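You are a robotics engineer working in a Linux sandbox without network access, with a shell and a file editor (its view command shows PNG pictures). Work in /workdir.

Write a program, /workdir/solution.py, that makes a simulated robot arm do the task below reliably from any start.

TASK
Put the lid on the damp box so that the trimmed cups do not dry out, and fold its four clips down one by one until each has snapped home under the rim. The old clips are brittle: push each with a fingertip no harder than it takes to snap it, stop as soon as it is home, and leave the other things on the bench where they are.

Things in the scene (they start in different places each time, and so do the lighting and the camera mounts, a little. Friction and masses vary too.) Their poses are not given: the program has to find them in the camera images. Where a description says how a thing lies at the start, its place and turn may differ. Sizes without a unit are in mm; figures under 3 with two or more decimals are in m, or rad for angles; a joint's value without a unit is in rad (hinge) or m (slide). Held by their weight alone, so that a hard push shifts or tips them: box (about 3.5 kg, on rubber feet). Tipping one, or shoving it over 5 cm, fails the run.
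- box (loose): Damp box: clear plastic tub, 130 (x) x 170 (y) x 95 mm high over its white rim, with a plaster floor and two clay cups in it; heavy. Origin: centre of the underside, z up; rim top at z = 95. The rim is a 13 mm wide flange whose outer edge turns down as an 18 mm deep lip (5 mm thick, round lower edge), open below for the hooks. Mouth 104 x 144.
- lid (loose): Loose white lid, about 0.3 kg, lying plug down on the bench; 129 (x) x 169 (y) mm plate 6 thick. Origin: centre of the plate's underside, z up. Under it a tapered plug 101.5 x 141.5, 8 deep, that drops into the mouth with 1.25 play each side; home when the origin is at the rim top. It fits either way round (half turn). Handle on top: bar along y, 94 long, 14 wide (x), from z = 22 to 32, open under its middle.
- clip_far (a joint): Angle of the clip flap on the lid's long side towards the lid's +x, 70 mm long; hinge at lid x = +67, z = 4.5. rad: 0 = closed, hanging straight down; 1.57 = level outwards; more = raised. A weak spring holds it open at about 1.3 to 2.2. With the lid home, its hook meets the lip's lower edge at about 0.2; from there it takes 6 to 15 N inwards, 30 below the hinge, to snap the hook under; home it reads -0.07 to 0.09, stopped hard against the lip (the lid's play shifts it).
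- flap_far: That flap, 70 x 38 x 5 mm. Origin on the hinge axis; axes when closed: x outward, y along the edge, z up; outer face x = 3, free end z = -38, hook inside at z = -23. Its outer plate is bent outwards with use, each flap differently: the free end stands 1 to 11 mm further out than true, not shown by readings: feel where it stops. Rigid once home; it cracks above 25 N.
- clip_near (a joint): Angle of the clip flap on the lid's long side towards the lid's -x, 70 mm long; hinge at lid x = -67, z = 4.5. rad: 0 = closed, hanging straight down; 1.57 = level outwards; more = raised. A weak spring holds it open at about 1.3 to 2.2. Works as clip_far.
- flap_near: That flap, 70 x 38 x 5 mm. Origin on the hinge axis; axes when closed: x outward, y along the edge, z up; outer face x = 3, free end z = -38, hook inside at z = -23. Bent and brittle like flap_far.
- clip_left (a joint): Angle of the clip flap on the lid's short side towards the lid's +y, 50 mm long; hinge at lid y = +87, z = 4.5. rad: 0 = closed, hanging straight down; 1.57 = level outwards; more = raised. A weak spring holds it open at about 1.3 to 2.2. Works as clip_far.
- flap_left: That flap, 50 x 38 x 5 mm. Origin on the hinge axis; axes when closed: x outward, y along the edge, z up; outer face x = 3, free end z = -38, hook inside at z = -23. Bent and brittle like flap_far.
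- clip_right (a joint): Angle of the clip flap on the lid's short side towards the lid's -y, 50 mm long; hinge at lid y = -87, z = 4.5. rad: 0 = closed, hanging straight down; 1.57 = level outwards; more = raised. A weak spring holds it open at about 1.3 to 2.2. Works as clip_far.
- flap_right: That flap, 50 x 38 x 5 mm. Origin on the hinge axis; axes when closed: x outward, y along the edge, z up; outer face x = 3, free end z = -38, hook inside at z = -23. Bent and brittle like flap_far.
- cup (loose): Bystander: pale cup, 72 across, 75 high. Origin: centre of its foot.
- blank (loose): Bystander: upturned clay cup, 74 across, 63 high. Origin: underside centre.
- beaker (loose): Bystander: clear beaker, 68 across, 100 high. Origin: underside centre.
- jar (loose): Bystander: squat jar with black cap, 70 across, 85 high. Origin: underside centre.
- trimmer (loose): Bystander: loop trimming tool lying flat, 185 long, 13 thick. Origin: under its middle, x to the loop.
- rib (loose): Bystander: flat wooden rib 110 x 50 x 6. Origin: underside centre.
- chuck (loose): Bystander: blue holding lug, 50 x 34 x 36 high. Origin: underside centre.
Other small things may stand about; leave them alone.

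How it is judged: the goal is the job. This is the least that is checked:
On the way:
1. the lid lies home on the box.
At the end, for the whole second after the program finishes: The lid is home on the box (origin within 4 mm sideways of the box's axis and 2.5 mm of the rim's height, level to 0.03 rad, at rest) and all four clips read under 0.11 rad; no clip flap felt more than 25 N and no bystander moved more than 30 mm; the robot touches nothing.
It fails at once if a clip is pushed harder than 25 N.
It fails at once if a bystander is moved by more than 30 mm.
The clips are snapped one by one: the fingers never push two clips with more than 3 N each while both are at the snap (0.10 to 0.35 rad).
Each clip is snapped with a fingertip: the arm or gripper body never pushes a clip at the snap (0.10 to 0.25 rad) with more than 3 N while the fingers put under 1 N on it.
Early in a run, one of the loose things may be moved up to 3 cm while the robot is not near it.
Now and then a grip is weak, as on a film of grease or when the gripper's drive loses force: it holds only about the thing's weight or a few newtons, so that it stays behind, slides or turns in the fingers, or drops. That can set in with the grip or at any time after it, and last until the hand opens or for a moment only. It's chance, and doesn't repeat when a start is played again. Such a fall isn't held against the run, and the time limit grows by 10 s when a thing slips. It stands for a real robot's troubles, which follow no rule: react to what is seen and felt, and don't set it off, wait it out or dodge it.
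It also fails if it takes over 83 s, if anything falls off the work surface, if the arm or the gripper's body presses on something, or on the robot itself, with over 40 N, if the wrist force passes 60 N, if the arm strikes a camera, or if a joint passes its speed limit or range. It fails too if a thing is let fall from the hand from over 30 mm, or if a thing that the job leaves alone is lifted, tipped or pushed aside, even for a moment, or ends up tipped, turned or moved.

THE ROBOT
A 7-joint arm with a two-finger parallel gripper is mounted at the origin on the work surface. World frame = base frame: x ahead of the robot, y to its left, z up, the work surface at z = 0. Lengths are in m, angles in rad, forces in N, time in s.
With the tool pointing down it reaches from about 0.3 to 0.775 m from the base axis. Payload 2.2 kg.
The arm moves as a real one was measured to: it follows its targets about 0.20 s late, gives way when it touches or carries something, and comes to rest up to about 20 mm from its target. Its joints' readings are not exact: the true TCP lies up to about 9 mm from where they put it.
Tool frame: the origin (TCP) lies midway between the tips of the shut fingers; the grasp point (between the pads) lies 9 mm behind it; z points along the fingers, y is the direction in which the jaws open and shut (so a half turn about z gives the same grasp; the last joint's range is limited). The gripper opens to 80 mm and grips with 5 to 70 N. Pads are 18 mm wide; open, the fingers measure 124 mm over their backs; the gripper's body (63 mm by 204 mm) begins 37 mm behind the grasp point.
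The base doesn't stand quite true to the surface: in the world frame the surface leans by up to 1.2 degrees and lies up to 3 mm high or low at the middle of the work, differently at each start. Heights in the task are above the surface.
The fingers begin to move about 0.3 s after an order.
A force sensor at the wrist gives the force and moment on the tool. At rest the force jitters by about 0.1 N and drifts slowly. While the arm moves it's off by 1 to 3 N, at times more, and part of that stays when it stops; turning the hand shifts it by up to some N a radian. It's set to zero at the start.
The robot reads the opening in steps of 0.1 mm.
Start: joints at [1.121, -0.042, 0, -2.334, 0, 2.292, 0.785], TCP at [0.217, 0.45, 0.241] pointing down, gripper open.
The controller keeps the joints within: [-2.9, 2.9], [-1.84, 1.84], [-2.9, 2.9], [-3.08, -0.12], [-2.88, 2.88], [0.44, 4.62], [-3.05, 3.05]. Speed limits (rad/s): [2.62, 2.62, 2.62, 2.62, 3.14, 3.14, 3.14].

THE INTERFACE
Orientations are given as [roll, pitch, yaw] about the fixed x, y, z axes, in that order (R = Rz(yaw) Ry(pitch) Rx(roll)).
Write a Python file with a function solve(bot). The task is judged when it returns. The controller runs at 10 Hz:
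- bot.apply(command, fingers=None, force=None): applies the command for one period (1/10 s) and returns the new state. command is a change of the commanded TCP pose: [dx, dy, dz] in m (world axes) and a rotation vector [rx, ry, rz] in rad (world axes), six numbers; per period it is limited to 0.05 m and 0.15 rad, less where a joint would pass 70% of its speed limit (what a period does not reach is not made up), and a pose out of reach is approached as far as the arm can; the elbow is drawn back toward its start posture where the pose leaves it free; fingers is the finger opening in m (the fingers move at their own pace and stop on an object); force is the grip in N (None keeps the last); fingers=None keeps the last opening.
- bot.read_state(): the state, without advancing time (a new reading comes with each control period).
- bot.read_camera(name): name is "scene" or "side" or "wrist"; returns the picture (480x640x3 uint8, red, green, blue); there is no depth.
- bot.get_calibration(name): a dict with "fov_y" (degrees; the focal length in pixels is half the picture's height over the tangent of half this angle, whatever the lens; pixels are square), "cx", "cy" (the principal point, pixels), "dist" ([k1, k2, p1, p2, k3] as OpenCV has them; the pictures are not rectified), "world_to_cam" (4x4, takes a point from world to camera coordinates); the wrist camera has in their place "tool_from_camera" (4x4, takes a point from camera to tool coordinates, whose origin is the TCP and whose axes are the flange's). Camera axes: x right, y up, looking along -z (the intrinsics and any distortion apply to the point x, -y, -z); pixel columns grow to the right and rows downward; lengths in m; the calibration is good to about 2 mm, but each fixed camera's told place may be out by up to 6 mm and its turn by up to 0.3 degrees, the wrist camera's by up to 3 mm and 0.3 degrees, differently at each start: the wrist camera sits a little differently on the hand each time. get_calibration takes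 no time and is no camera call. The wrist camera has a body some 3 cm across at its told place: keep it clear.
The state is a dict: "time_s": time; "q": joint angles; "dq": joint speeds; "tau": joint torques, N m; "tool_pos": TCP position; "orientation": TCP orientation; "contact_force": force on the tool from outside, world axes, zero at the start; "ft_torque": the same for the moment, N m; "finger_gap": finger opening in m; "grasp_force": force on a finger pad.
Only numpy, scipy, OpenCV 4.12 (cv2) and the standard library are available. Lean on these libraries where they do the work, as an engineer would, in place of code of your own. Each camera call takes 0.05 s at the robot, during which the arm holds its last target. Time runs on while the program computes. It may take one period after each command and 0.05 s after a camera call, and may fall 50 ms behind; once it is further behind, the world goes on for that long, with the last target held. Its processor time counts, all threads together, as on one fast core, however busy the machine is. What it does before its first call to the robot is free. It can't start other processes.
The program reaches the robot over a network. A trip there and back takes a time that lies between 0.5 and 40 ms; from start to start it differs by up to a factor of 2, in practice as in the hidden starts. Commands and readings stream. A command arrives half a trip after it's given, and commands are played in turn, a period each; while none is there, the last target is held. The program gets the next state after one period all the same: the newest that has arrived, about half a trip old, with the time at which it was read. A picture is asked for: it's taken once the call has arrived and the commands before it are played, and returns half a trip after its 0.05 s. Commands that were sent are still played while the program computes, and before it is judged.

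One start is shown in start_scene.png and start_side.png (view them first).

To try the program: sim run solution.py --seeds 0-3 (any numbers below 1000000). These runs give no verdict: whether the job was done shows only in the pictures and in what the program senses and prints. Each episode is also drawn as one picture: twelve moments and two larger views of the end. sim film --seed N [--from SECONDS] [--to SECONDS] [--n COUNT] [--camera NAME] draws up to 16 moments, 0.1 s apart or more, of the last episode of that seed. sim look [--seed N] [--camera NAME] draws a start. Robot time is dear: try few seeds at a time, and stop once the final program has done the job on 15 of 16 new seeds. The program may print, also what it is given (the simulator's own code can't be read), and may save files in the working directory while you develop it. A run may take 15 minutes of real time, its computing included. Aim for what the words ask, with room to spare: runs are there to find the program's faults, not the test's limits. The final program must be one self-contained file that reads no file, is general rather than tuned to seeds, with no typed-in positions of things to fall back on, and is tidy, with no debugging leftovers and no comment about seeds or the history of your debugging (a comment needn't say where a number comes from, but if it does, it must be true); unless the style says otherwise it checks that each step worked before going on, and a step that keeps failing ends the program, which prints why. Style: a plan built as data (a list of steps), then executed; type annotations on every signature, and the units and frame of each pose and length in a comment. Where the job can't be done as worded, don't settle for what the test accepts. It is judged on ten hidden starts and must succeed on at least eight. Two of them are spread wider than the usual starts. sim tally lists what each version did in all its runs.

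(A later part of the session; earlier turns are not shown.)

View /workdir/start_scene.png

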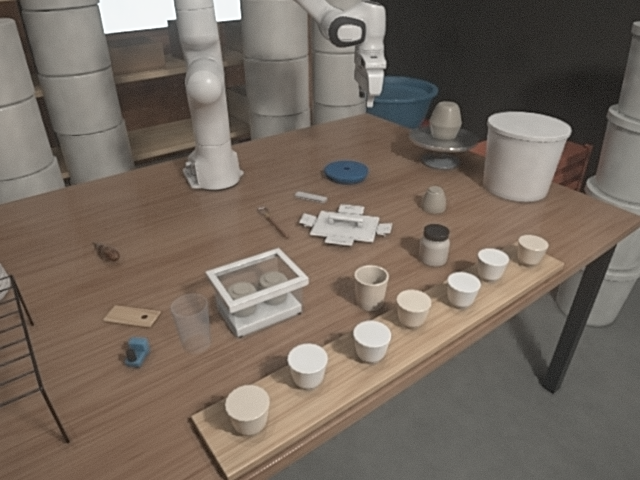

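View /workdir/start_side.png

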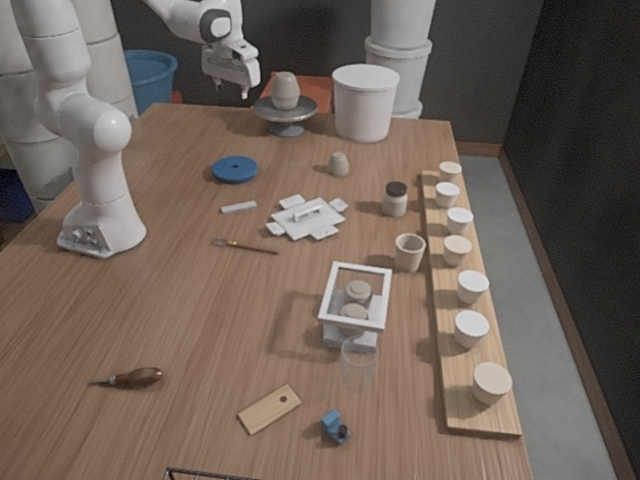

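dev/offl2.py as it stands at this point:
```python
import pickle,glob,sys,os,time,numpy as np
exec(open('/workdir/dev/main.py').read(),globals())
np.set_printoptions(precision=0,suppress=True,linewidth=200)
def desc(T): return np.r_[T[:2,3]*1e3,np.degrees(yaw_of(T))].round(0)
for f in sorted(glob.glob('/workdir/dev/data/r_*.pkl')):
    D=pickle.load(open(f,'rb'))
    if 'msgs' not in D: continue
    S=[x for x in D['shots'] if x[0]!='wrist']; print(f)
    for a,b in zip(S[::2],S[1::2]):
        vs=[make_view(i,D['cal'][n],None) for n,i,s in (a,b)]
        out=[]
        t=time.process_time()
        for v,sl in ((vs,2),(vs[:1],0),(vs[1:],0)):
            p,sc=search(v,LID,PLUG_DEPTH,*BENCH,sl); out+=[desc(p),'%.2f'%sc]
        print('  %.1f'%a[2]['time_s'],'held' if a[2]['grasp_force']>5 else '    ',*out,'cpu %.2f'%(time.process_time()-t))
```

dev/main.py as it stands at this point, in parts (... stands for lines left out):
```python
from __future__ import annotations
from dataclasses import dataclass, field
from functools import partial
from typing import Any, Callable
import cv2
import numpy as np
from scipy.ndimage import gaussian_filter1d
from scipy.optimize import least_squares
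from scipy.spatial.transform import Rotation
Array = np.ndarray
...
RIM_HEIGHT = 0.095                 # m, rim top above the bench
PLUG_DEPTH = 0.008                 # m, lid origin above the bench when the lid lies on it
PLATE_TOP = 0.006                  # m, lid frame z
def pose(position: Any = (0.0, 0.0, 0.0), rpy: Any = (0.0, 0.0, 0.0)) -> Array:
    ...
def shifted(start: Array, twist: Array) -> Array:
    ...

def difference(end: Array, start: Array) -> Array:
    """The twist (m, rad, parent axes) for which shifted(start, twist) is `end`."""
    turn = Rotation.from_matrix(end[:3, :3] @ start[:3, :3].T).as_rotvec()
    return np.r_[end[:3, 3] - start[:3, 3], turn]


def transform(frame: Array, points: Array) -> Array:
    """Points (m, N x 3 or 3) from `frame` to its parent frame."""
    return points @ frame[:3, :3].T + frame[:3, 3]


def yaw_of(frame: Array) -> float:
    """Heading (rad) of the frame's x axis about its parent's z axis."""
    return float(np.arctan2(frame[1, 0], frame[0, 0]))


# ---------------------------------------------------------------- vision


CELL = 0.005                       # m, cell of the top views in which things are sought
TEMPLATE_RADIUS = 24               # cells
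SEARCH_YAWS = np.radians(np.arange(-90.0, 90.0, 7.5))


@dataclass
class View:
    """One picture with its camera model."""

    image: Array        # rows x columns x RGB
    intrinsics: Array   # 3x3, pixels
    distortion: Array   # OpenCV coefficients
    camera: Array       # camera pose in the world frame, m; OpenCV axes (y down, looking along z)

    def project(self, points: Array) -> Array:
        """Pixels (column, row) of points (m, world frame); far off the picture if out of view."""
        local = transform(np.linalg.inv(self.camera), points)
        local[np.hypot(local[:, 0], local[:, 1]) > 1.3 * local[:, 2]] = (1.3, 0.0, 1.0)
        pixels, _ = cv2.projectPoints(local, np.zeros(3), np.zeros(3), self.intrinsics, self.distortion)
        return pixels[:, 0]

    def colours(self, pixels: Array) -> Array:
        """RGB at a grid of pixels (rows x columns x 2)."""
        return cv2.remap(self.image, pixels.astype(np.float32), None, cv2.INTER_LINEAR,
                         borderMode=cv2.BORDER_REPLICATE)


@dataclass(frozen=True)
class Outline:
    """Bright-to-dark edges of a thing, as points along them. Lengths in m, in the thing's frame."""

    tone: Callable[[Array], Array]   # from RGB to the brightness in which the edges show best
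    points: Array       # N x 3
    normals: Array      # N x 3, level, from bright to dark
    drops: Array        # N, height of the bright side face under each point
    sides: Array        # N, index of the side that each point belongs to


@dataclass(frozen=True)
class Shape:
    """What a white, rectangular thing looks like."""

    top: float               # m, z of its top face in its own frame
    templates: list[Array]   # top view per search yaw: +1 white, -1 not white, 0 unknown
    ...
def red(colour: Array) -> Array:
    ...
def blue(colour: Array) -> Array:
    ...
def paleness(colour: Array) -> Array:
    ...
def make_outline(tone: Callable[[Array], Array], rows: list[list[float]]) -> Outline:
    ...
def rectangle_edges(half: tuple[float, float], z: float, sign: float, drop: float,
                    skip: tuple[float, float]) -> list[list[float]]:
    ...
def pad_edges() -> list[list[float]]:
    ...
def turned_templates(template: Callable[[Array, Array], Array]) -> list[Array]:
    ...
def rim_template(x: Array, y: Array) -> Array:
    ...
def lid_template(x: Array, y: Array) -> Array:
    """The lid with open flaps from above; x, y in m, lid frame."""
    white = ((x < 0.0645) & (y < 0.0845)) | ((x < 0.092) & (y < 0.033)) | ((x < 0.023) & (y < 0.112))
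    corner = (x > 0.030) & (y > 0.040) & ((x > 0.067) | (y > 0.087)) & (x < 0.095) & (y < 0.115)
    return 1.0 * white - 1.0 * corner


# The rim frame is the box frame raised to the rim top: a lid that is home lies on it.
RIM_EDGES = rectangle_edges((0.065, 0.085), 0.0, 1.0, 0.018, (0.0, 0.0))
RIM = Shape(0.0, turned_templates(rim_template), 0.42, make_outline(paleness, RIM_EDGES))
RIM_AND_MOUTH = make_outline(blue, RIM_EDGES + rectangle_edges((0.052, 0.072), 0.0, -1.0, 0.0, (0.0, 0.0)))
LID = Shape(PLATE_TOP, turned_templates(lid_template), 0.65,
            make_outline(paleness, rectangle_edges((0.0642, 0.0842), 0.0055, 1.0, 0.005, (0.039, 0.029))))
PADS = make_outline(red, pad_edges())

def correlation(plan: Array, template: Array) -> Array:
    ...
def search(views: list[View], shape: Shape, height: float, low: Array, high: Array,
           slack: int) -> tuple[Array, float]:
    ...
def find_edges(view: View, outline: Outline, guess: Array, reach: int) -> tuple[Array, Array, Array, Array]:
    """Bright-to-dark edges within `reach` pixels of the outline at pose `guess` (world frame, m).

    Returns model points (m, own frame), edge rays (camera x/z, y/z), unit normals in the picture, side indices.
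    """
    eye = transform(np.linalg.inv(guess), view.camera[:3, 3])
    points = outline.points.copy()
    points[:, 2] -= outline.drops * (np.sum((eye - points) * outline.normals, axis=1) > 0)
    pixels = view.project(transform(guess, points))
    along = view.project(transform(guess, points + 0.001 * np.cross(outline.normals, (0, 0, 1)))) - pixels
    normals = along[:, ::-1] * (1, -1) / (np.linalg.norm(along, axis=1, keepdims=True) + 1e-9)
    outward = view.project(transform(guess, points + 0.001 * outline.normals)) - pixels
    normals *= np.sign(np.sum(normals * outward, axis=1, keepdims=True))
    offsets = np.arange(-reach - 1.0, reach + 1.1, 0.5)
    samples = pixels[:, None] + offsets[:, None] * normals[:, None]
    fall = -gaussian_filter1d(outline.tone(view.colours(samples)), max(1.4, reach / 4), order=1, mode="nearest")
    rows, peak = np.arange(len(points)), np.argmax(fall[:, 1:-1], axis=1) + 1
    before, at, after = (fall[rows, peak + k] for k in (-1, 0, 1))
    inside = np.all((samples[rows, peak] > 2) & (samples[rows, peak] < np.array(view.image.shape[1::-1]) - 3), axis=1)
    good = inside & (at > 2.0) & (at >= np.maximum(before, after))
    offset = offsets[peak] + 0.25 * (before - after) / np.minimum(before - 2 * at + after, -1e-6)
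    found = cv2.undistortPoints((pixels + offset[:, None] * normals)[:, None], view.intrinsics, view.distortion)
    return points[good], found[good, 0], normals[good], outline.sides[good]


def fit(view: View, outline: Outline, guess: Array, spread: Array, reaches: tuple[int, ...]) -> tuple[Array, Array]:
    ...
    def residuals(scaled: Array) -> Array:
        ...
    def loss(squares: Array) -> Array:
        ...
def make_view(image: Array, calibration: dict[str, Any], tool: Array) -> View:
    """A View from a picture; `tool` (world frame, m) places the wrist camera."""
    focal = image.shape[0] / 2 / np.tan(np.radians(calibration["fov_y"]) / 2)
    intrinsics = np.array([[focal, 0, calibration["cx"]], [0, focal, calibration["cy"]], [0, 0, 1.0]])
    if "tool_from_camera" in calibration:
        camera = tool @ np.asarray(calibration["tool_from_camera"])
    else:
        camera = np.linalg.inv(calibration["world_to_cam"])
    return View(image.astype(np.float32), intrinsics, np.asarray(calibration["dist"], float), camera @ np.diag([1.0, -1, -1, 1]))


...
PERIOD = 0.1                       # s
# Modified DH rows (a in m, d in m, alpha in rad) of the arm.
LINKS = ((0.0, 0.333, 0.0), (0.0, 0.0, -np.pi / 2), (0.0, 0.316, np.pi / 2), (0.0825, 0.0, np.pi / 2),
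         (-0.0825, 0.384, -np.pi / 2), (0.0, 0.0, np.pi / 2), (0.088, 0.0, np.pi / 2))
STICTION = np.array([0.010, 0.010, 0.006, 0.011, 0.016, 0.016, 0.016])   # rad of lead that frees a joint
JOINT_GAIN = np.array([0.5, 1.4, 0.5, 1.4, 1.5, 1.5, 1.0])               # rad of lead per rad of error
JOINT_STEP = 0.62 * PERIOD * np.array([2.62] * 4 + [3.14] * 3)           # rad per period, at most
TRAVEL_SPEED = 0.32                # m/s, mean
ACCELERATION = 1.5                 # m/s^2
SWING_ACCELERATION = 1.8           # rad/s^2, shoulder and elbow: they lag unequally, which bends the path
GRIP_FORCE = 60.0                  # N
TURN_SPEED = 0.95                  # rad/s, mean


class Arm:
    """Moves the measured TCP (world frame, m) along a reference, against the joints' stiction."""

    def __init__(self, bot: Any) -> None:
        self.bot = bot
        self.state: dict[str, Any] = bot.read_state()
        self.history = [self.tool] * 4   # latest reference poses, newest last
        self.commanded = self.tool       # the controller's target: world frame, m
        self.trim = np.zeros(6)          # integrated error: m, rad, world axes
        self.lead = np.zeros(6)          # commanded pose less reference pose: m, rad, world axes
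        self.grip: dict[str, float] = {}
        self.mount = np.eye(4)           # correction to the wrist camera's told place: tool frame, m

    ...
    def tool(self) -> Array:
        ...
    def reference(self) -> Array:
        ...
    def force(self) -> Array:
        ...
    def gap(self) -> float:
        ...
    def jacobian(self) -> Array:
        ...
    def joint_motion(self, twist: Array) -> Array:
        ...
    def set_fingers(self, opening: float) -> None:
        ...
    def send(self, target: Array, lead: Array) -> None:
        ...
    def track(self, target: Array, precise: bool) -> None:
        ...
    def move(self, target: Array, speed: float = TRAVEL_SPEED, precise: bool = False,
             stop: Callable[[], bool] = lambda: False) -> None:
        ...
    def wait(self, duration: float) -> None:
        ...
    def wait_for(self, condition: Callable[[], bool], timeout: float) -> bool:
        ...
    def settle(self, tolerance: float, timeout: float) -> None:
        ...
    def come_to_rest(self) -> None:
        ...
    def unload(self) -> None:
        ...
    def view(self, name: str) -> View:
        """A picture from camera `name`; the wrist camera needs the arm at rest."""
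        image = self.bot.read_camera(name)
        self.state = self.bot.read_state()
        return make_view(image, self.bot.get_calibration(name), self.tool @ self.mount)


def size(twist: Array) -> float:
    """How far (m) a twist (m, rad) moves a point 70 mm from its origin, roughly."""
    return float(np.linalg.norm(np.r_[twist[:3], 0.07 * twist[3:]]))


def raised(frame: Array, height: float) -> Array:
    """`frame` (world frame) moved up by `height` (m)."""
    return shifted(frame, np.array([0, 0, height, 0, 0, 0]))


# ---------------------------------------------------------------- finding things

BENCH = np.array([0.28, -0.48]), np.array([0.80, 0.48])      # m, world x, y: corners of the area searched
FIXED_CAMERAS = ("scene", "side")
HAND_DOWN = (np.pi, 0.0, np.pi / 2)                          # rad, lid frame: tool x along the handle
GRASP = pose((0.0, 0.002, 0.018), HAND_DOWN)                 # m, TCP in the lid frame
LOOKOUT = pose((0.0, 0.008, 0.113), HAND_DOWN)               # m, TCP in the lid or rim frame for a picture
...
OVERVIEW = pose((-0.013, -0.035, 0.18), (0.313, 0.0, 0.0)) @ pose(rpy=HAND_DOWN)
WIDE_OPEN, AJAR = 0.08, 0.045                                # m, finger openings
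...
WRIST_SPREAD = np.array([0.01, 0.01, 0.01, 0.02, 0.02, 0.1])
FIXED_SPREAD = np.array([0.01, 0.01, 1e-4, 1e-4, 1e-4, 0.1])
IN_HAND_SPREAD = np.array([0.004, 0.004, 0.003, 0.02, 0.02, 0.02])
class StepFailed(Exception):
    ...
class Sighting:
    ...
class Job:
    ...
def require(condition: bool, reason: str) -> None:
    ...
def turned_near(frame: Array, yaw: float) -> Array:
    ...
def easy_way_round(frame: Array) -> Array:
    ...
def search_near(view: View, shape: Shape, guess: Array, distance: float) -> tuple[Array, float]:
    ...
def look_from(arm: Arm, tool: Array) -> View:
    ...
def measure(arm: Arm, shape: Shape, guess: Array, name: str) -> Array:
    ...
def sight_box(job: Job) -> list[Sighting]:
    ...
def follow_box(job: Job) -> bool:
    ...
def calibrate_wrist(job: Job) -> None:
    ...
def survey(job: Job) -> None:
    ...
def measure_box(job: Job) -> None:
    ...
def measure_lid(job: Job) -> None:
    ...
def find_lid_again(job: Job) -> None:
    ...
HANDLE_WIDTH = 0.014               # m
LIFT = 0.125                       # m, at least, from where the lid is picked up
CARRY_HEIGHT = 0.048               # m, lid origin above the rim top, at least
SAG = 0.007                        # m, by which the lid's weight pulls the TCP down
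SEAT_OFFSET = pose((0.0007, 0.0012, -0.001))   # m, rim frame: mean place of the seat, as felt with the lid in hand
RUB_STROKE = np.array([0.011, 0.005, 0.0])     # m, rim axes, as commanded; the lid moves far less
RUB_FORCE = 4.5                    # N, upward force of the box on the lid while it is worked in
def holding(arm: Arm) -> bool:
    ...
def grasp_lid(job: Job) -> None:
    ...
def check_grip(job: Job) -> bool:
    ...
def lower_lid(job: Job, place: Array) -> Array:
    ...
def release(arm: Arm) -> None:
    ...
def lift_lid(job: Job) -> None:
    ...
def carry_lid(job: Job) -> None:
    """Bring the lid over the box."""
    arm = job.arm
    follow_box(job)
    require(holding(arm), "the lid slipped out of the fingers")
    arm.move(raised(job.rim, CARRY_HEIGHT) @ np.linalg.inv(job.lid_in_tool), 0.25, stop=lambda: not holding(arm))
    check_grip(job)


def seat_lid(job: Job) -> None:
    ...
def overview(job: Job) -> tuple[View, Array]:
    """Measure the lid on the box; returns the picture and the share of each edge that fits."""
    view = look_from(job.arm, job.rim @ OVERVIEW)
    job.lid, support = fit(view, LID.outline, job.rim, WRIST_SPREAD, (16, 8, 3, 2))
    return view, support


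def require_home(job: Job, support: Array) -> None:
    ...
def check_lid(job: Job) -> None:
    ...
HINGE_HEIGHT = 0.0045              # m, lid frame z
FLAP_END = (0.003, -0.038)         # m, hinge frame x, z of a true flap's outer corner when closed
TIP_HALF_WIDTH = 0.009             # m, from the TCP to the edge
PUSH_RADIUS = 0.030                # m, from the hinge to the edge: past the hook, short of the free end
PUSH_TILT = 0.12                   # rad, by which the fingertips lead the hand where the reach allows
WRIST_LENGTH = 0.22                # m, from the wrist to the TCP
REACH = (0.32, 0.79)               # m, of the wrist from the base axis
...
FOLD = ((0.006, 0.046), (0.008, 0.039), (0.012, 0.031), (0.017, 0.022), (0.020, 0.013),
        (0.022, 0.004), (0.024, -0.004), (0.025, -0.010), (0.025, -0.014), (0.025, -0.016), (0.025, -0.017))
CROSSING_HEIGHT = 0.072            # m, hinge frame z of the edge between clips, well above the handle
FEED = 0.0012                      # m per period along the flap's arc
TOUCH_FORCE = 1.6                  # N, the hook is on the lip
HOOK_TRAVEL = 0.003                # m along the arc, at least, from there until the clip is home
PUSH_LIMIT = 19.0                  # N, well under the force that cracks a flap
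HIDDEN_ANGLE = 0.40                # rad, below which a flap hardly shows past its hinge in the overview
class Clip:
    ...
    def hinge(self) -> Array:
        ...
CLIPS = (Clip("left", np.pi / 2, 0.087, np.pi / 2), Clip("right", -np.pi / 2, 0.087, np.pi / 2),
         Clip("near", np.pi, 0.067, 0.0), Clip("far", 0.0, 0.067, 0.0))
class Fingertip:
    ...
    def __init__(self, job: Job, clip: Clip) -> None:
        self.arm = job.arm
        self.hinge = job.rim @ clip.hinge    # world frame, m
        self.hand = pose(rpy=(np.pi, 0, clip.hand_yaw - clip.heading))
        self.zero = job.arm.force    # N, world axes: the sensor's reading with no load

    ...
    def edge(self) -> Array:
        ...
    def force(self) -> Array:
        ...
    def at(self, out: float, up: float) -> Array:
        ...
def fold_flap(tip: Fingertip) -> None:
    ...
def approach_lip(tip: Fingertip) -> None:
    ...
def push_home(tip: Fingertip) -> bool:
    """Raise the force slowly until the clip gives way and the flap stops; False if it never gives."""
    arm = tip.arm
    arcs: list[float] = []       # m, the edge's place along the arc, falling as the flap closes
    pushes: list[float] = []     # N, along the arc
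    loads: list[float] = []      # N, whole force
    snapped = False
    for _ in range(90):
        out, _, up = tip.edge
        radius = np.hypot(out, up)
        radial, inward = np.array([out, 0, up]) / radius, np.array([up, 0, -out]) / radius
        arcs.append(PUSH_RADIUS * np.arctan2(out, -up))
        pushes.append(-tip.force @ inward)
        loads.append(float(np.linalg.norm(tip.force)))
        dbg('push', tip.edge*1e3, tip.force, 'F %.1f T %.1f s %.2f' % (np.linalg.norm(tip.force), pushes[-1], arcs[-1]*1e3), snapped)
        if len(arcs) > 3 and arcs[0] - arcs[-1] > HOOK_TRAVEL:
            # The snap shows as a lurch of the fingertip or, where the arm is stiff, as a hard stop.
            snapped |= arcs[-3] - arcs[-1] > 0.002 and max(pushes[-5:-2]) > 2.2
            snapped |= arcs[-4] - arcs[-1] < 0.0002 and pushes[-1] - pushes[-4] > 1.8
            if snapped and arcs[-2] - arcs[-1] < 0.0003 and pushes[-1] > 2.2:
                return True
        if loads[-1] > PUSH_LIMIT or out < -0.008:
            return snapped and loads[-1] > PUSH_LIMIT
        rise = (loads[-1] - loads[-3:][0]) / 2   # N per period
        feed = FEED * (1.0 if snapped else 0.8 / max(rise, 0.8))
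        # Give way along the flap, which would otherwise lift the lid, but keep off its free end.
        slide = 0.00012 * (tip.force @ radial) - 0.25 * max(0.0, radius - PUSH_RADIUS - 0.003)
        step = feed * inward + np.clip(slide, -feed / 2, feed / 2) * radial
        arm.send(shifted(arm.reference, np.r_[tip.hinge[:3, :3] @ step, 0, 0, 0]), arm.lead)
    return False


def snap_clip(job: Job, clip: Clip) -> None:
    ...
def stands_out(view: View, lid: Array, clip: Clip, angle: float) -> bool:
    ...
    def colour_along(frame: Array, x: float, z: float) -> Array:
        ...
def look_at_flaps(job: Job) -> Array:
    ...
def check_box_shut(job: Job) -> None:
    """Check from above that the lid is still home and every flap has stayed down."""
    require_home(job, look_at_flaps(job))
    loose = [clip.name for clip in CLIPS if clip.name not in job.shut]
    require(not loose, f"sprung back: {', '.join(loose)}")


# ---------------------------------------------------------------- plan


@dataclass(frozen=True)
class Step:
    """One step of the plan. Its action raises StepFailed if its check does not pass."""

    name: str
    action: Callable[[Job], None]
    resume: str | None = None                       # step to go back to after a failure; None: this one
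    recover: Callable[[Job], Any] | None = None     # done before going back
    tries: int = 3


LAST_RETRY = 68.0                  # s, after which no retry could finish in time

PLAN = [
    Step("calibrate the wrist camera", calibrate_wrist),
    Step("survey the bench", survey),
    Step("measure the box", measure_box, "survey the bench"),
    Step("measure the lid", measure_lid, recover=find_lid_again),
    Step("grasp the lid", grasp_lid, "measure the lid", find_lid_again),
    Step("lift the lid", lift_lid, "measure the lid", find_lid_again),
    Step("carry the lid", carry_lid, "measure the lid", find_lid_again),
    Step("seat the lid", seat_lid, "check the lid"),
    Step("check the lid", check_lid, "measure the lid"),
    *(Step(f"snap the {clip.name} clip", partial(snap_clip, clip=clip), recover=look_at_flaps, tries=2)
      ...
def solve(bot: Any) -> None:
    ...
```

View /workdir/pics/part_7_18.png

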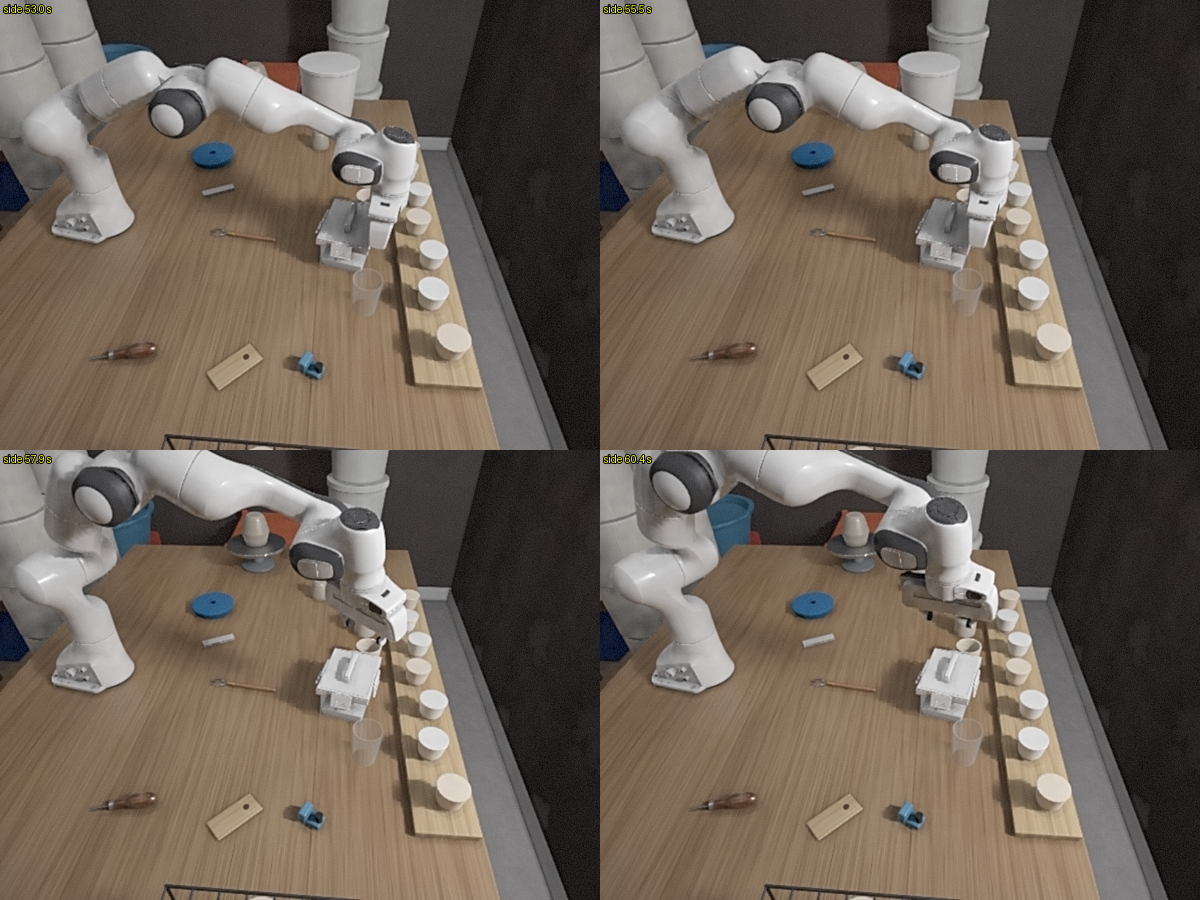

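```bash
cd /workdir && python3 - <<'E'
s=open('dev/main.py').read()
def rep(a,b):
    global s
    assert s.count(a)==1,(a,s.count(a)); s=s.replace(a,b)
s='''"""Put the lid on the damp box and snap its four clips home, one by one.

The fixed cameras find the box and the lid roughly and the wrist camera measures them. The lid is
lowered into the mouth by feel; each clip is then folded down with the shut fingertips and pushed
with a slowly rising force until it is felt to snap. PLAN, at the end, lists the steps.

Poses are 4x4 matrices in m. The world frame is the robot's base frame; the rim frame is the box
frame raised to the rim top, so that the frame of a lid that is home coincides with it.
"""

'''+s
rep('''# The rim frame is the box frame raised to the rim top: a lid that is home lies on it.
RIM_EDGES''','''# Sizes in m: the rim's in the rim frame, the lid's in the lid frame, the pads' in the tool frame.
RIM_EDGES''')
rep("# ---------------------------------------------------------------- vision\n\n\n","# ---------------------------------------------------------------- vision\n\n")
rep("SEARCH_YAWS = np.radians(np.arange(-90.0, 90.0, 7.5))","SEARCH_YAWS = np.radians(np.arange(-90.0, 90.0, 7.5))   # rad about world z")
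rep("    templates: list[Array]   # top view","    templates: list[Array]   # top view")
rep('''    return View(image.astype(np.float32), intrinsics, np.asarray(calibration["dist"], float), camera @ np.diag([1.0, -1, -1, 1]))''',
'''    distortion = np.asarray(calibration["dist"], float)
    return View(image.astype(np.float32), intrinsics, distortion, camera @ np.diag([1.0, -1, -1, 1]))''')
rep('''    inside = np.all((samples[rows, peak] > 2) & (samples[rows, peak] < np.array(view.image.shape[1::-1]) - 3), axis=1)
''','''    nearest = samples[rows, peak]
    inside = np.all((nearest > 2) & (nearest < np.array(view.image.shape[1::-1]) - 3), axis=1)
''')
rep('''GRIP_FORCE = 60.0                  # N
TURN_SPEED = 0.95                  # rad/s, mean
''','''GRIP_FORCE = 60.0                  # N
''')
rep('''TRAVEL_SPEED = 0.32                # m/s, mean
''','''TRAVEL_SPEED = 0.32                # m/s, mean
TURN_SPEED = 0.95                  # rad/s, mean
''')
rep("        self.grip: dict[str, float] = {}\n","        self.grip: dict[str, float] = {}   # order for the fingers that goes with the next command\n")
# helpers that belong with the geometry
a=s.index('def size(twist'); b=s.index('# ---------------------------------------------------------------- finding things')
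blk=s[a:b]; s=s[:a]+s[b:]
rep("def transform(frame",blk+"def transform(frame")
rep('''    """Bring the lid over the box."""''','''    """Bring the lid over the box and measure it in the hand again. If it has slid, the box will catch it."""''')
rep('''    """Measure the lid on the box; returns''','''    """Measure the lid on the box; returns''')
rep("        self.zero = job.arm.force    # N,","        self.zero = job.arm.force            # N,")
rep("        self.hand = pose(rpy=(np.pi, 0, clip.hand_yaw - clip.heading))\n","        self.hand = pose(rpy=(np.pi, 0, clip.hand_yaw - clip.heading))   # upright tool, hinge axes\n")
rep('''    """Raise the force slowly until the clip gives way and the flap stops; False if it never gives."""''','''    """Raise the force slowly until the clip gives way and the flap stops; False if it does not give."""''')
rep('''    tries: int = 3
''','''    tries: int = 3                                  # failures after which the program ends
''')
rep("LAST_RETRY = 68.0                  # s, after which no retry could finish in time","LAST_RETRY = 68.0                  # s, after which a retry is unlikely to finish in time")
open('dev/main.py','w').write(s)
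E
cat > dev/strip.sh <<'E'
cd /workdir; grep -v '^ *dbg(' dev/main.py > solution.py
E
bash dev/strip.sh; grep -n 'dbg\|desc(' solution.py; awk 'length>118{print FILENAME": "FNR": "length}' solution.py; python3 -m pyflakes solution.py 2>&1 | head; python3 - <<'E'
import ast
t=ast.parse(open('/workdir/solution.py').read())
for n in ast.walk(t):
    if isinstance(n,ast.FunctionDef):
        if n.returns is None or any(a.annotation is None and a.arg!='self' for a in n.args.args): print('unannotated',n.name)
names=[n.id for n in ast.walk(t) if isinstance(n,ast.Name)]+[n.attr for n in ast.walk(t) if isinstance(n,ast.Attribute)]
for n in t.body:
    if isinstance(n,ast.Assign):
        for x in ast.walk(n.targets[0]):
            if isinstance(x,ast.Name) and names.count(x.id)<2: print('unused',x.id)
for n in ast.walk(t):
    if isinstance(n,ast.FunctionDef) and n.name not in names: print('unused',n.name)
E
sed -n '445,990p' solution.py
```

```text
unused solve
unused __init__
unused __init__
    def view(self, name: str) -> View:
        """A picture from camera `name`; the wrist camera needs the arm at rest."""
        image = self.bot.read_camera(name)
        self.state = self.bot.read_state()
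        return make_view(image, self.bot.get_calibration(name), self.tool @ self.mount)


# ---------------------------------------------------------------- finding things

BENCH = np.array([0.28, -0.48]), np.array([0.80, 0.48])      # m, world x, y: corners of the area searched
FIXED_CAMERAS = ("scene", "side")
HAND_DOWN = (np.pi, 0.0, np.pi / 2)                          # rad, lid frame: tool x along the handle
GRASP = pose((0.0, 0.002, 0.018), HAND_DOWN)                 # m, TCP in the lid frame
LOOKOUT = pose((0.0, 0.008, 0.113), HAND_DOWN)               # m, TCP in the lid or rim frame for a picture
# TCP in the rim frame (m) from which the wrist camera looks straight down on the box's middle.
OVERVIEW = pose((-0.013, -0.035, 0.18), (0.313, 0.0, 0.0)) @ pose(rpy=HAND_DOWN)
WIDE_OPEN, AJAR = 0.08, 0.045                                # m, finger openings
# Uncertainty of the first guess in each kind of fit: m, rad, world axes.
WRIST_SPREAD = np.array([0.01, 0.01, 0.01, 0.02, 0.02, 0.1])
FIXED_SPREAD = np.array([0.01, 0.01, 1e-4, 1e-4, 1e-4, 0.1])
IN_HAND_SPREAD = np.array([0.004, 0.004, 0.003, 0.02, 0.02, 0.02])


class StepFailed(Exception):
    """A step's check did not pass."""


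@dataclass(frozen=True)
class Sighting:
    """The box in one fixed camera."""

    rim: Array      # world frame, m, as that camera has it
    share: float    # of the rim's edges that were seen


@dataclass
class Job:
    """What is known so far. Poses are in the world frame (m) unless said otherwise."""

    arm: Arm
    rim: Array = field(default_factory=pose)
    lid: Array = field(default_factory=pose)
    lid_in_tool: Array = field(default_factory=pose)                 # tool frame, m
    aim: Array = field(default_factory=lambda: np.zeros(6))          # m, rad, world axes: shift of the seat
    sightings: list[Sighting] = field(default_factory=list)          # of the box where `rim` has it
    stops: dict[str, float] = field(default_factory=dict)            # rad, slope of each flap where it stopped
    shut: set[str] = field(default_factory=set)                      # clips known to be home


def require(condition: bool, reason: str) -> None:
    """Fail the current step with `reason` unless `condition` holds."""
    if not condition:
        raise StepFailed(reason)


def turned_near(frame: Array, yaw: float) -> Array:
    """`frame` (world frame, m) or its half turn, whichever heads closer to `yaw` (rad)."""
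    return frame if np.cos(yaw_of(frame) - yaw) >= 0 else frame @ pose(rpy=(0, 0, np.pi))


def easy_way_round(frame: Array) -> Array:
    """A lid or rim pose (world frame, m), half turned if that keeps the last joint nearer mid-range."""
    return turned_near(frame, np.arctan2(frame[1, 3], frame[0, 3]) - 0.3)


def search_near(view: View, shape: Shape, guess: Array, distance: float) -> tuple[Array, float]:
    """Pose and score of the best match within `distance` (m) of `guess` (world frame, m)."""
    found, score = search([view], shape, guess[2, 3], guess[:2, 3] - distance, guess[:2, 3] + distance, 0)
    return turned_near(found, yaw_of(guess)), score


def look_from(arm: Arm, tool: Array) -> View:
    """A wrist picture with the fingers open and the TCP at `tool` (world frame, m)."""
    arm.set_fingers(WIDE_OPEN)
    arm.move(tool)
    arm.come_to_rest()
    return arm.view("wrist")


def measure(arm: Arm, shape: Shape, guess: Array, name: str) -> Array:
    """Pose (world frame, m) of the thing near `guess`, by the wrist camera."""
    for _ in range(2):
        view = look_from(arm, guess @ LOOKOUT)
        rough, score = search_near(view, shape, guess, 0.065)
        require(score > shape.least_score, f"the wrist camera does not see the {name}")
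        found, support = fit(view, shape.outline, rough, WRIST_SPREAD, (20, 8, 3, 2))
        if support.min() > 0.4 and np.linalg.norm(found[:2, 3] - guess[:2, 3]) < 0.035:
            return found
        guess = rough
    raise StepFailed(f"the {name}'s edges do not fit its shape")


def sight_box(job: Job) -> list[Sighting]:
    """The rim, near its known place, as each of the fixed cameras has it."""
    guess = pose((*job.rim[:2, 3], RIM_HEIGHT), (0, 0, yaw_of(job.rim)))
    sightings = []
    for view in [job.arm.view(name) for name in FIXED_CAMERAS]:
        rough, score = search_near(view, RIM, guess, 0.07)
        found, support = fit(view, RIM_AND_MOUTH, rough, FIXED_SPREAD, (3, 2, 2))
        sightings.append(Sighting(found, float(support.mean()) if score > RIM.least_score else 0.0))
    return sightings


def follow_box(job: Job) -> bool:
    """Whether the box has been moved since its last sightings; if so, move the known rim with it.

    Only the change counts, in the camera that saw most both times, so that its mounting error cancels.
    """
    sightings = sight_box(job)
    before, now = max(zip(job.sightings, sightings), key=lambda pair: min(pair[0].share, pair[1].share))
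    if min(before.share, now.share) < 0.5 or size(difference(now.rim, before.rim)) < 0.002:
        return False
    print("The box has been moved.")
    job.rim, job.sightings, job.aim = now.rim @ np.linalg.inv(before.rim) @ job.rim, sightings, np.zeros(6)
    return True


def calibrate_wrist(job: Job) -> None:
    """Find from the open fingers' pads how far the wrist camera sits from its told place."""
    arm = job.arm
    pads, support = fit(arm.view("wrist"), PADS, arm.tool, np.full(6, 0.003), (20, 8, 4))
    offset = transform(np.linalg.inv(arm.tool), pads[:3, 3])
    if support.mean() > 0.5 and np.linalg.norm(offset) < 0.005:
        arm.mount = pose(-offset)
    else:
        print("The pads do not show clearly: using the wrist camera's told place.")


def survey(job: Job) -> None:
    """Find the box and the lid roughly with the fixed cameras."""
    views = [job.arm.view(name) for name in FIXED_CAMERAS]
    rim, rim_score = search(views, RIM, RIM_HEIGHT, *BENCH, 2)
    lid, lid_score = search(views, LID, PLUG_DEPTH, *BENCH, 2)
    require(rim_score > RIM.least_score, "no open box in view")
    require(lid_score > LID.least_score, "no lid in view")
    job.rim, job.lid = easy_way_round(rim), lid


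def measure_box(job: Job) -> None:
    """Measure the rim from above, again if the box was moved meanwhile."""
    job.sightings = sight_box(job)
    for _ in range(3):
        job.rim = measure(job.arm, RIM, job.rim, "box")
        if not follow_box(job):
            return
    raise StepFailed("the box does not stay still")


def measure_lid(job: Job) -> None:
    """Cross over to the lid, well above the box, and measure it from above."""
    arm = job.arm
    guess = easy_way_round(job.lid)
    over = guess @ LOOKOUT
    if over[2, 3] < job.rim[2, 3] + 0.07:
        over[2, 3] = job.rim[2, 3] + 0.07
        arm.move(over)
    job.lid = measure(arm, LID, guess, "lid")


def find_lid_again(job: Job) -> None:
    """Rise with open fingers and seek the lid: below the hand, on the bench or the box; else all over the bench."""
    arm = job.arm
    here = arm.tool @ np.linalg.inv(GRASP)
    guess = pose((*here[:2, 3], job.rim[2, 3]), (0, 0, yaw_of(here)))
    arm.set_fingers(AJAR)
    arm.wait(0.5)
    arm.move(raised(arm.reference, max(0.0, job.rim[2, 3] + 0.1 - arm.reference[2, 3])))
    view = look_from(arm, raised(guess @ OVERVIEW, 0.06))
    matches = [search_near(view, LID, raised(guess, height), 0.16)
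               for height in (PLUG_DEPTH - RIM_HEIGHT, PLUG_DEPTH / 2)]
    if all(score <= LID.least_score for _, score in matches):
        matches = [search([arm.view(name)], LID, PLUG_DEPTH, *BENCH, 0) for name in FIXED_CAMERAS]
    lid, score = max(matches, key=lambda match: match[1])
    require(score > LID.least_score, "no lid in view")
    job.lid = lid


# ---------------------------------------------------------------- putting the lid on

HANDLE_WIDTH = 0.014               # m
LIFT = 0.125                       # m, at least, from where the lid is picked up
CARRY_HEIGHT = 0.048               # m, lid origin above the rim top, at least
SAG = 0.007                        # m, by which the lid's weight pulls the TCP down
SEAT_OFFSET = pose((0.0007, 0.0012, -0.001))   # m, rim frame: mean place of the seat, as felt with the lid in hand
RUB_STROKE = np.array([0.011, 0.005, 0.0])     # m, rim axes, as commanded; the lid moves far less
RUB_FORCE = 4.5                    # N, upward force of the box on the lid while it is worked in


def holding(arm: Arm) -> bool:
    """Whether there is still something between the gripping fingers."""
    return arm.gap > HANDLE_WIDTH / 2


def grasp_lid(job: Job) -> None:
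    """Shut the fingers on the middle of the handle."""
    arm = job.arm
    arm.set_fingers(AJAR)
    arm.move(job.lid @ GRASP, 0.1, True, stop=lambda: arm.force[2] > 10)
    if arm.force[2] > 10:
        arm.unload()
        raise StepFailed("the fingers met something on the way to the handle")
    arm.settle(0.002, 0.7)
    arm.set_fingers(0.0)
    gripped = arm.wait_for(lambda: arm.state["grasp_force"] > 0.5 * GRIP_FORCE, 1.5)
    arm.wait(PERIOD)
    require(abs(arm.gap - HANDLE_WIDTH) < 0.004, "the handle is not between the fingers")
    require(gripped, "the grip is weak")
    job.lid_in_tool = np.linalg.inv(arm.tool) @ job.lid


def check_grip(job: Job) -> bool:
    """Measure the lid in the hand with the wrist camera; False if it has slipped from the grasp."""
    arm = job.arm
    arm.come_to_rest()
    require(holding(arm), "the lid slipped out of the fingers")
    view = arm.view("wrist")
    expected = arm.tool @ job.lid_in_tool
    for reaches in ((12, 4, 2), (40, 12, 4, 2)):
        found, support = fit(view, LID.outline, expected, IN_HAND_SPREAD, reaches)
        lid_in_tool = np.linalg.inv(arm.tool) @ found
        slip = difference(found, expected)
        if support[0] > 0.3 and support[2] > 0.6 and abs(lid_in_tool[1, 3]) < 0.0015:   # centred in the jaws
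            job.lid_in_tool = lid_in_tool
            return slip[2] > -0.004 and np.linalg.norm(slip[3:5]) < 0.06
    return False


def lower_lid(job: Job, place: Array) -> Array:
    """Lower the lid at `place` (world frame, m) until it is borne; returns the force (N) just before.

    The descent does not pause: joints that keep moving hold their line better.
    """
    arm = job.arm
    goal = place @ np.linalg.inv(job.lid_in_tool)
    height = arm.tool[2, 3] - goal[2, 3]
    arm.trim[2] = SAG
    forces = [arm.force] * 4
    while height > -0.016 and holding(arm):
        height -= np.clip(0.12 * (height - 0.012), 0.0012, 0.008)
        arm.track(raised(goal, height), True)
        forces.append(arm.force)
        if forces[-1][2] - np.median(forces, axis=0)[2] > 3.0:
            break
    return np.median(forces, axis=0)


def release(arm: Arm) -> None:
    """Open the fingers on the handle without dragging the lid."""
    arm.unload()
    arm.set_fingers(AJAR)
    require(arm.wait_for(lambda: arm.gap > 0.03, 1.5), "the fingers do not open")


def lift_lid(job: Job) -> None:
    """Lift the lid clear of the box and the bystanders; put it back if it is slipping."""
    arm = job.arm
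    rise = max(LIFT, job.rim[2, 3] + CARRY_HEIGHT - job.lid[2, 3])
    arm.move(raised(arm.reference, rise), 0.13, stop=lambda: not holding(arm))
    if not check_grip(job):
        lower_lid(job, job.lid)
        release(arm)
        raise StepFailed("the lid slid in the fingers")


def carry_lid(job: Job) -> None:
    """Bring the lid over the box and measure it in the hand again. If it has slid, the box will catch it."""
    arm = job.arm
    follow_box(job)
    require(holding(arm), "the lid slipped out of the fingers")
    arm.move(raised(job.rim, CARRY_HEIGHT) @ np.linalg.inv(job.lid_in_tool), 0.25, stop=lambda: not holding(arm))
    check_grip(job)


def seat_lid(job: Job) -> None:
    """Lower the lid into the mouth and let go. If the plug hangs, rub it lightly to and fro first."""
    arm = job.arm
    seat = shifted(job.rim @ SEAT_OFFSET, job.aim)
    hanging = lower_lid(job, seat)
    lead = arm.lead.copy()
    for time in np.arange(0.0, 5.6, PERIOD):
        require(holding(arm), "the lid slipped out of the fingers")
        if (arm.tool @ job.lid_in_tool)[2, 3] - seat[2, 3] < min(0.0012 + 0.0005 * time, 0.002):
            break
        lead[2] -= 0.0004 * np.clip(RUB_FORCE - (arm.force - hanging)[2], -4, 4)
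        stroke = RUB_STROKE * np.sin(2 * np.pi * time / np.array([1.4, 5.6, 1.0]))
        arm.send(arm.reference, lead + np.r_[seat[:3, :3] @ stroke, 0, 0, 0])
    release(arm)


def overview(job: Job) -> tuple[View, Array]:
    """Measure the lid on the box; returns the picture and the share of each edge that fits."""
    view = look_from(job.arm, job.rim @ OVERVIEW)
    job.lid, support = fit(view, LID.outline, job.rim, WRIST_SPREAD, (16, 8, 3, 2))
    return view, support


def require_home(job: Job, support: Array) -> None:
    """Fail unless the measured lid lies level, at the rim's height; if askew, correct the aim."""
    error = difference(job.lid, job.rim)
    slope = np.cross(error[3:], (0, 0, 1))
    if np.linalg.norm(slope) > 0.025:
        job.aim[:3] += 0.002 * slope / np.linalg.norm(slope)   # the plug hangs on the high side
        raise StepFailed("the lid lies askew on the box")
    require(support.min() > 0.4 and -0.006 < error[2] < 0.003 and np.linalg.norm(error[:2]) < 0.009,
            "the lid is not down in the box's mouth")


def check_lid(job: Job) -> None:
    """Check from above that the lid is home."""
    require_home(job, overview(job)[1])


# ---------------------------------------------------------------- snapping the clips

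# Hinge frame: origin on the hinge axis, x outward, z up. The "edge" is the shut fingertips' inner edge.
HINGE_HEIGHT = 0.0045              # m, lid frame z
FLAP_END = (0.003, -0.038)         # m, hinge frame x, z of a true flap's outer corner when closed
TIP_HALF_WIDTH = 0.009             # m, from the TCP to the edge
PUSH_RADIUS = 0.030                # m, from the hinge to the edge: past the hook, short of the free end
PUSH_TILT = 0.12                   # rad, by which the fingertips lead the hand where the reach allows
WRIST_LENGTH = 0.22                # m, from the wrist to the TCP
REACH = (0.32, 0.79)               # m, of the wrist from the base axis
# The edge's way down with the flap, one point per period: x, z in the hinge frame, m.
FOLD = ((0.006, 0.046), (0.008, 0.039), (0.012, 0.031), (0.017, 0.022), (0.020, 0.013),
        (0.022, 0.004), (0.024, -0.004), (0.025, -0.010), (0.025, -0.014), (0.025, -0.016), (0.025, -0.017))
CROSSING_HEIGHT = 0.072            # m, hinge frame z of the edge between clips, well above the handle
FEED = 0.0012                      # m per period along the flap's arc
TOUCH_FORCE = 1.6                  # N, the hook is on the lip
HOOK_TRAVEL = 0.003                # m along the arc, at least, from there until the clip is home
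PUSH_LIMIT = 19.0                  # N, well under the force that cracks a flap
HIDDEN_ANGLE = 0.40                # rad, below which a flap hardly shows past its hinge in the overview


@dataclass(frozen=True)
class Clip:
    """One clip, in the lid frame."""

    name: str
    heading: float      # rad about z, from +x to the flap's outward direction
    distance: float     # m, from the lid's origin to the hinge
    hand_yaw: float     # rad about z, of the tool's x axis: the gripper's body lies along the lid's edge

    @property
    def hinge(self) -> Array:
        """The hinge frame in the lid frame, m."""
        return pose(rpy=(0, 0, self.heading)) @ pose((self.distance, 0, HINGE_HEIGHT))


CLIPS = (Clip("left", np.pi / 2, 0.087, np.pi / 2), Clip("right", -np.pi / 2, 0.087, np.pi / 2),
         Clip("near", np.pi, 0.067, 0.0), Clip("far", 0.0, 0.067, 0.0))


class Fingertip:
    """The shut fingertips at one clip, in that clip's hinge frame."""

    def __init__(self, job: Job, clip: Clip) -> None:
        self.arm = job.arm
        self.hinge = job.rim @ clip.hinge    # world frame, m
        self.hand = pose(rpy=(np.pi, 0, clip.hand_yaw - clip.heading))   # upright tool, hinge axes
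        self.zero = job.arm.force            # N, world axes: the sensor's reading with no load

    @property
    def edge(self) -> Array:
        """Where the edge is, hinge frame, m."""
        return transform(np.linalg.inv(self.hinge), self.arm.tool[:3, 3]) - (TIP_HALF_WIDTH, 0, 0)

    @property
    def force(self) -> Array:
        """Force on the fingertips, N, hinge axes."""
        return self.hinge[:3, :3].T @ (self.arm.force - self.zero)

    def at(self, out: float, up: float) -> Array:
        """TCP pose (world frame, m) that puts the edge at x = `out`, z = `up` (hinge frame, m)."""
        tip = self.hinge @ pose((out + TIP_HALF_WIDTH, 0, up))
        tilts = np.linspace(PUSH_TILT, -0.2, 65)
        wrist = np.linalg.norm(tip[:2, 3] + WRIST_LENGTH * np.outer(tilts, tip[:2, 0]), axis=1)
        tilt = tilts[np.argmin(np.abs(wrist - np.clip(wrist, *REACH)) - 0.08 * tilts)]
        return tip @ pose(rpy=(0, tilt, 0)) @ self.hand


def fold_flap(tip: Fingertip) -> None:
    """Fold the flap down against its weak spring, to short of where the hook can meet the lip."""
    arm = tip.arm
    arm.move(tip.at(*FOLD[0]), 0.06, True)
    arm.settle(0.005, 0.8)
    tip.zero = arm.force
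    for out, up in FOLD[1:]:
        arm.track(tip.at(out, up), True)
        require(np.linalg.norm(tip.force) < 8.0, "the flap does not fold freely")
    arm.settle(0.003, 0.5)
    tip.zero = arm.force


def approach_lip(tip: Fingertip) -> None:
    """Go on slowly along the flap's arc until the hook is felt on the lip."""
    for angle in np.arange(np.arctan2(FOLD[-1][0], -FOLD[-1][1]), -0.15, -FEED / PUSH_RADIUS):
        tip.arm.track(tip.at(PUSH_RADIUS * np.sin(angle), -PUSH_RADIUS * np.cos(angle)), True)
        if tip.force @ (np.cos(angle), 0, np.sin(angle)) > TOUCH_FORCE:
            return
    raise StepFailed("the fingertip met no flap")


def push_home(tip: Fingertip) -> bool:
    """Raise the force slowly until the clip gives way and the flap stops; False if it does not give."""
    arm = tip.arm
    arcs: list[float] = []       # m, the edge's place along the arc, falling as the flap closes
    pushes: list[float] = []     # N, along the arc
    loads: list[float] = []      # N, whole force
    snapped = False
    for _ in range(90):
        out, _, up = tip.edge
        radius = np.hypot(out, up)
        radial, inward = np.array([out, 0, up]) / radius, np.array([up, 0, -out]) / radius
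        arcs.append(PUSH_RADIUS * np.arctan2(out, -up))
        pushes.append(-tip.force @ inward)
        loads.append(float(np.linalg.norm(tip.force)))
        if len(arcs) > 3 and arcs[0] - arcs[-1] > HOOK_TRAVEL:
            # The snap shows as a lurch of the fingertip or, where the arm is stiff, as a hard stop.
            snapped |= arcs[-3] - arcs[-1] > 0.002 and max(pushes[-5:-2]) > 2.2
            snapped |= arcs[-4] - arcs[-1] < 0.0002 and pushes[-1] - pushes[-4] > 1.8
            if snapped and arcs[-2] - arcs[-1] < 0.0003 and pushes[-1] > 2.2:
                return True
        if loads[-1] > PUSH_LIMIT or out < -0.008:
            return snapped and loads[-1] > PUSH_LIMIT
        rise = (loads[-1] - loads[-3:][0]) / 2   # N per period
        feed = FEED * (1.0 if snapped else 0.8 / max(rise, 0.8))
        # Give way along the flap, which would otherwise lift the lid, but keep off its free end.
        slide = 0.00012 * (tip.force @ radial) - 0.25 * max(0.0, radius - PUSH_RADIUS - 0.003)
        step = feed * inward + np.clip(slide, -feed / 2, feed / 2) * radial
        arm.send(shifted(arm.reference, np.r_[tip.hinge[:3, :3] @ step, 0, 0, 0]), arm.lead)
    return False


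def snap_clip(job: Job, clip: Clip) -> None:
    """Fold one clip down with the shut fingertips, snap it, and back away upwards."""
    if clip.name in job.shut:
        return
    arm, tip = job.arm, Fingertip(job, clip)
    arm.set_fingers(0.0)
    arm.move(tip.at(FOLD[0][0], CROSSING_HEIGHT))
    require(arm.wait_for(lambda: arm.gap < 0.003, 1.5), "the fingers do not shut")
    try:
        fold_flap(tip)
        approach_lip(tip)
        snapped = push_home(tip)
        job.stops[clip.name] = float(np.arctan2(tip.edge[0] - FLAP_END[0], -tip.edge[2]))
        require(snapped, "no snap was felt")
        job.shut.add(clip.name)
    finally:
        arm.unload()
        out, _, up = tip.edge
        arm.move(tip.at(out + 0.012, up + 0.006))
        arm.move(tip.at(0.024, CROSSING_HEIGHT))


def stands_out(view: View, lid: Array, clip: Clip, angle: float) -> bool:
    """Whether the lid's white shows where the flap's end would be at `angle` (rad); `lid`: world frame, m."""
    def colour_along(frame: Array, x: float, z: float) -> Array:
        """Median RGB along a short line through x, z (m) of `frame` (world frame, m)."""
        line = np.array([(x, y, z) for y in np.linspace(-0.016, 0.016, 9)])
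        return np.median(view.colours(view.project(transform(frame, line))[None])[0], axis=0) + 1.0

    plate = colour_along(lid @ clip.hinge, -0.02, 0.0)
    end = colour_along(lid @ clip.hinge @ pose(rpy=(0, -angle, 0)), *FLAP_END)
    shade = end / plate
    return bool(abs(blue(shade) / red(shade) - 1) < 0.08 and blue(shade) > 0.3)


def look_at_flaps(job: Job) -> Array:
    """See which pushed flaps stayed where the fingertip stopped; a loose one springs back.

    Returns the share of each of the lid's edges that fits.
    """
    view, support = overview(job)
    job.shut = {clip.name for clip in CLIPS if clip.name in job.stops
                and not stands_out(view, job.lid, clip, max(job.stops[clip.name] + 0.17, HIDDEN_ANGLE))}
    return support


def check_box_shut(job: Job) -> None:
    """Check from above that the lid is still home and every flap has stayed down."""
    require_home(job, look_at_flaps(job))
    loose = [clip.name for clip in CLIPS if clip.name not in job.shut]
    require(not loose, f"sprung back: {', '.join(loose)}")


# ---------------------------------------------------------------- plan


@dataclass(frozen=True)
class Step:
    """One step of the plan. Its action raises StepFailed if its check does not pass."""

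    name: str
    action: Callable[[Job], None]
    resume: str | None = None                       # step to go back to after a failure; None: this one
    recover: Callable[[Job], Any] | None = None     # done before going back
    tries: int = 3                                  # failures after which the program ends


LAST_RETRY = 68.0                  # s, after which a retry is unlikely to finish in time

PLAN = [
    Step("calibrate the wrist camera", calibrate_wrist),
    Step("survey the bench", survey),
    Step("measure the box", measure_box, "survey the bench"),
    Step("measure the lid", measure_lid, recover=find_lid_again),
    Step("grasp the lid", grasp_lid, "measure the lid", find_lid_again),
    Step("lift the lid", lift_lid, "measure the lid", find_lid_again),
    Step("carry the lid", carry_lid, "measure the lid", find_lid_again),
    Step("seat the lid", seat_lid, "check the lid"),
    Step("check the lid", check_lid, "measure the lid"),
    *(Step(f"snap the {clip.name} clip", partial(snap_clip, clip=clip), recover=look_at_flaps, tries=2)
      for clip in CLIPS),
    Step("check the shut box", check_box_shut, f"snap the {CLIPS[0].name} clip", tries=2),
]


def solve(bot: Any) -> None:
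    """Run the plan; a step that keeps failing ends the program."""
    job = Job(Arm(bot))
    names = [step.name for step in PLAN]
    failures = dict.fromkeys(names, 0)
    index, recover = 0, None
    while index < len(PLAN):
        step = PLAN[index]
        try:
            if recover:
                recover(job)
            step.action(job)
            index, recover = index + 1, None
        except StepFailed as reason:
            failures[step.name] += 1
            print(f"{job.arm.state['time_s']:.1f} s: could not {step.name}: {reason}.")
            if failures[step.name] >= step.tries or job.arm.state["time_s"] > LAST_RETRY:
                print("Giving up.")
                return
            index, recover = names.index(step.resume or step.name), step.recover
    print(f"Done after {job.arm.state['time_s']:.1f} s: the lid is home and all four clips snapped.")
```

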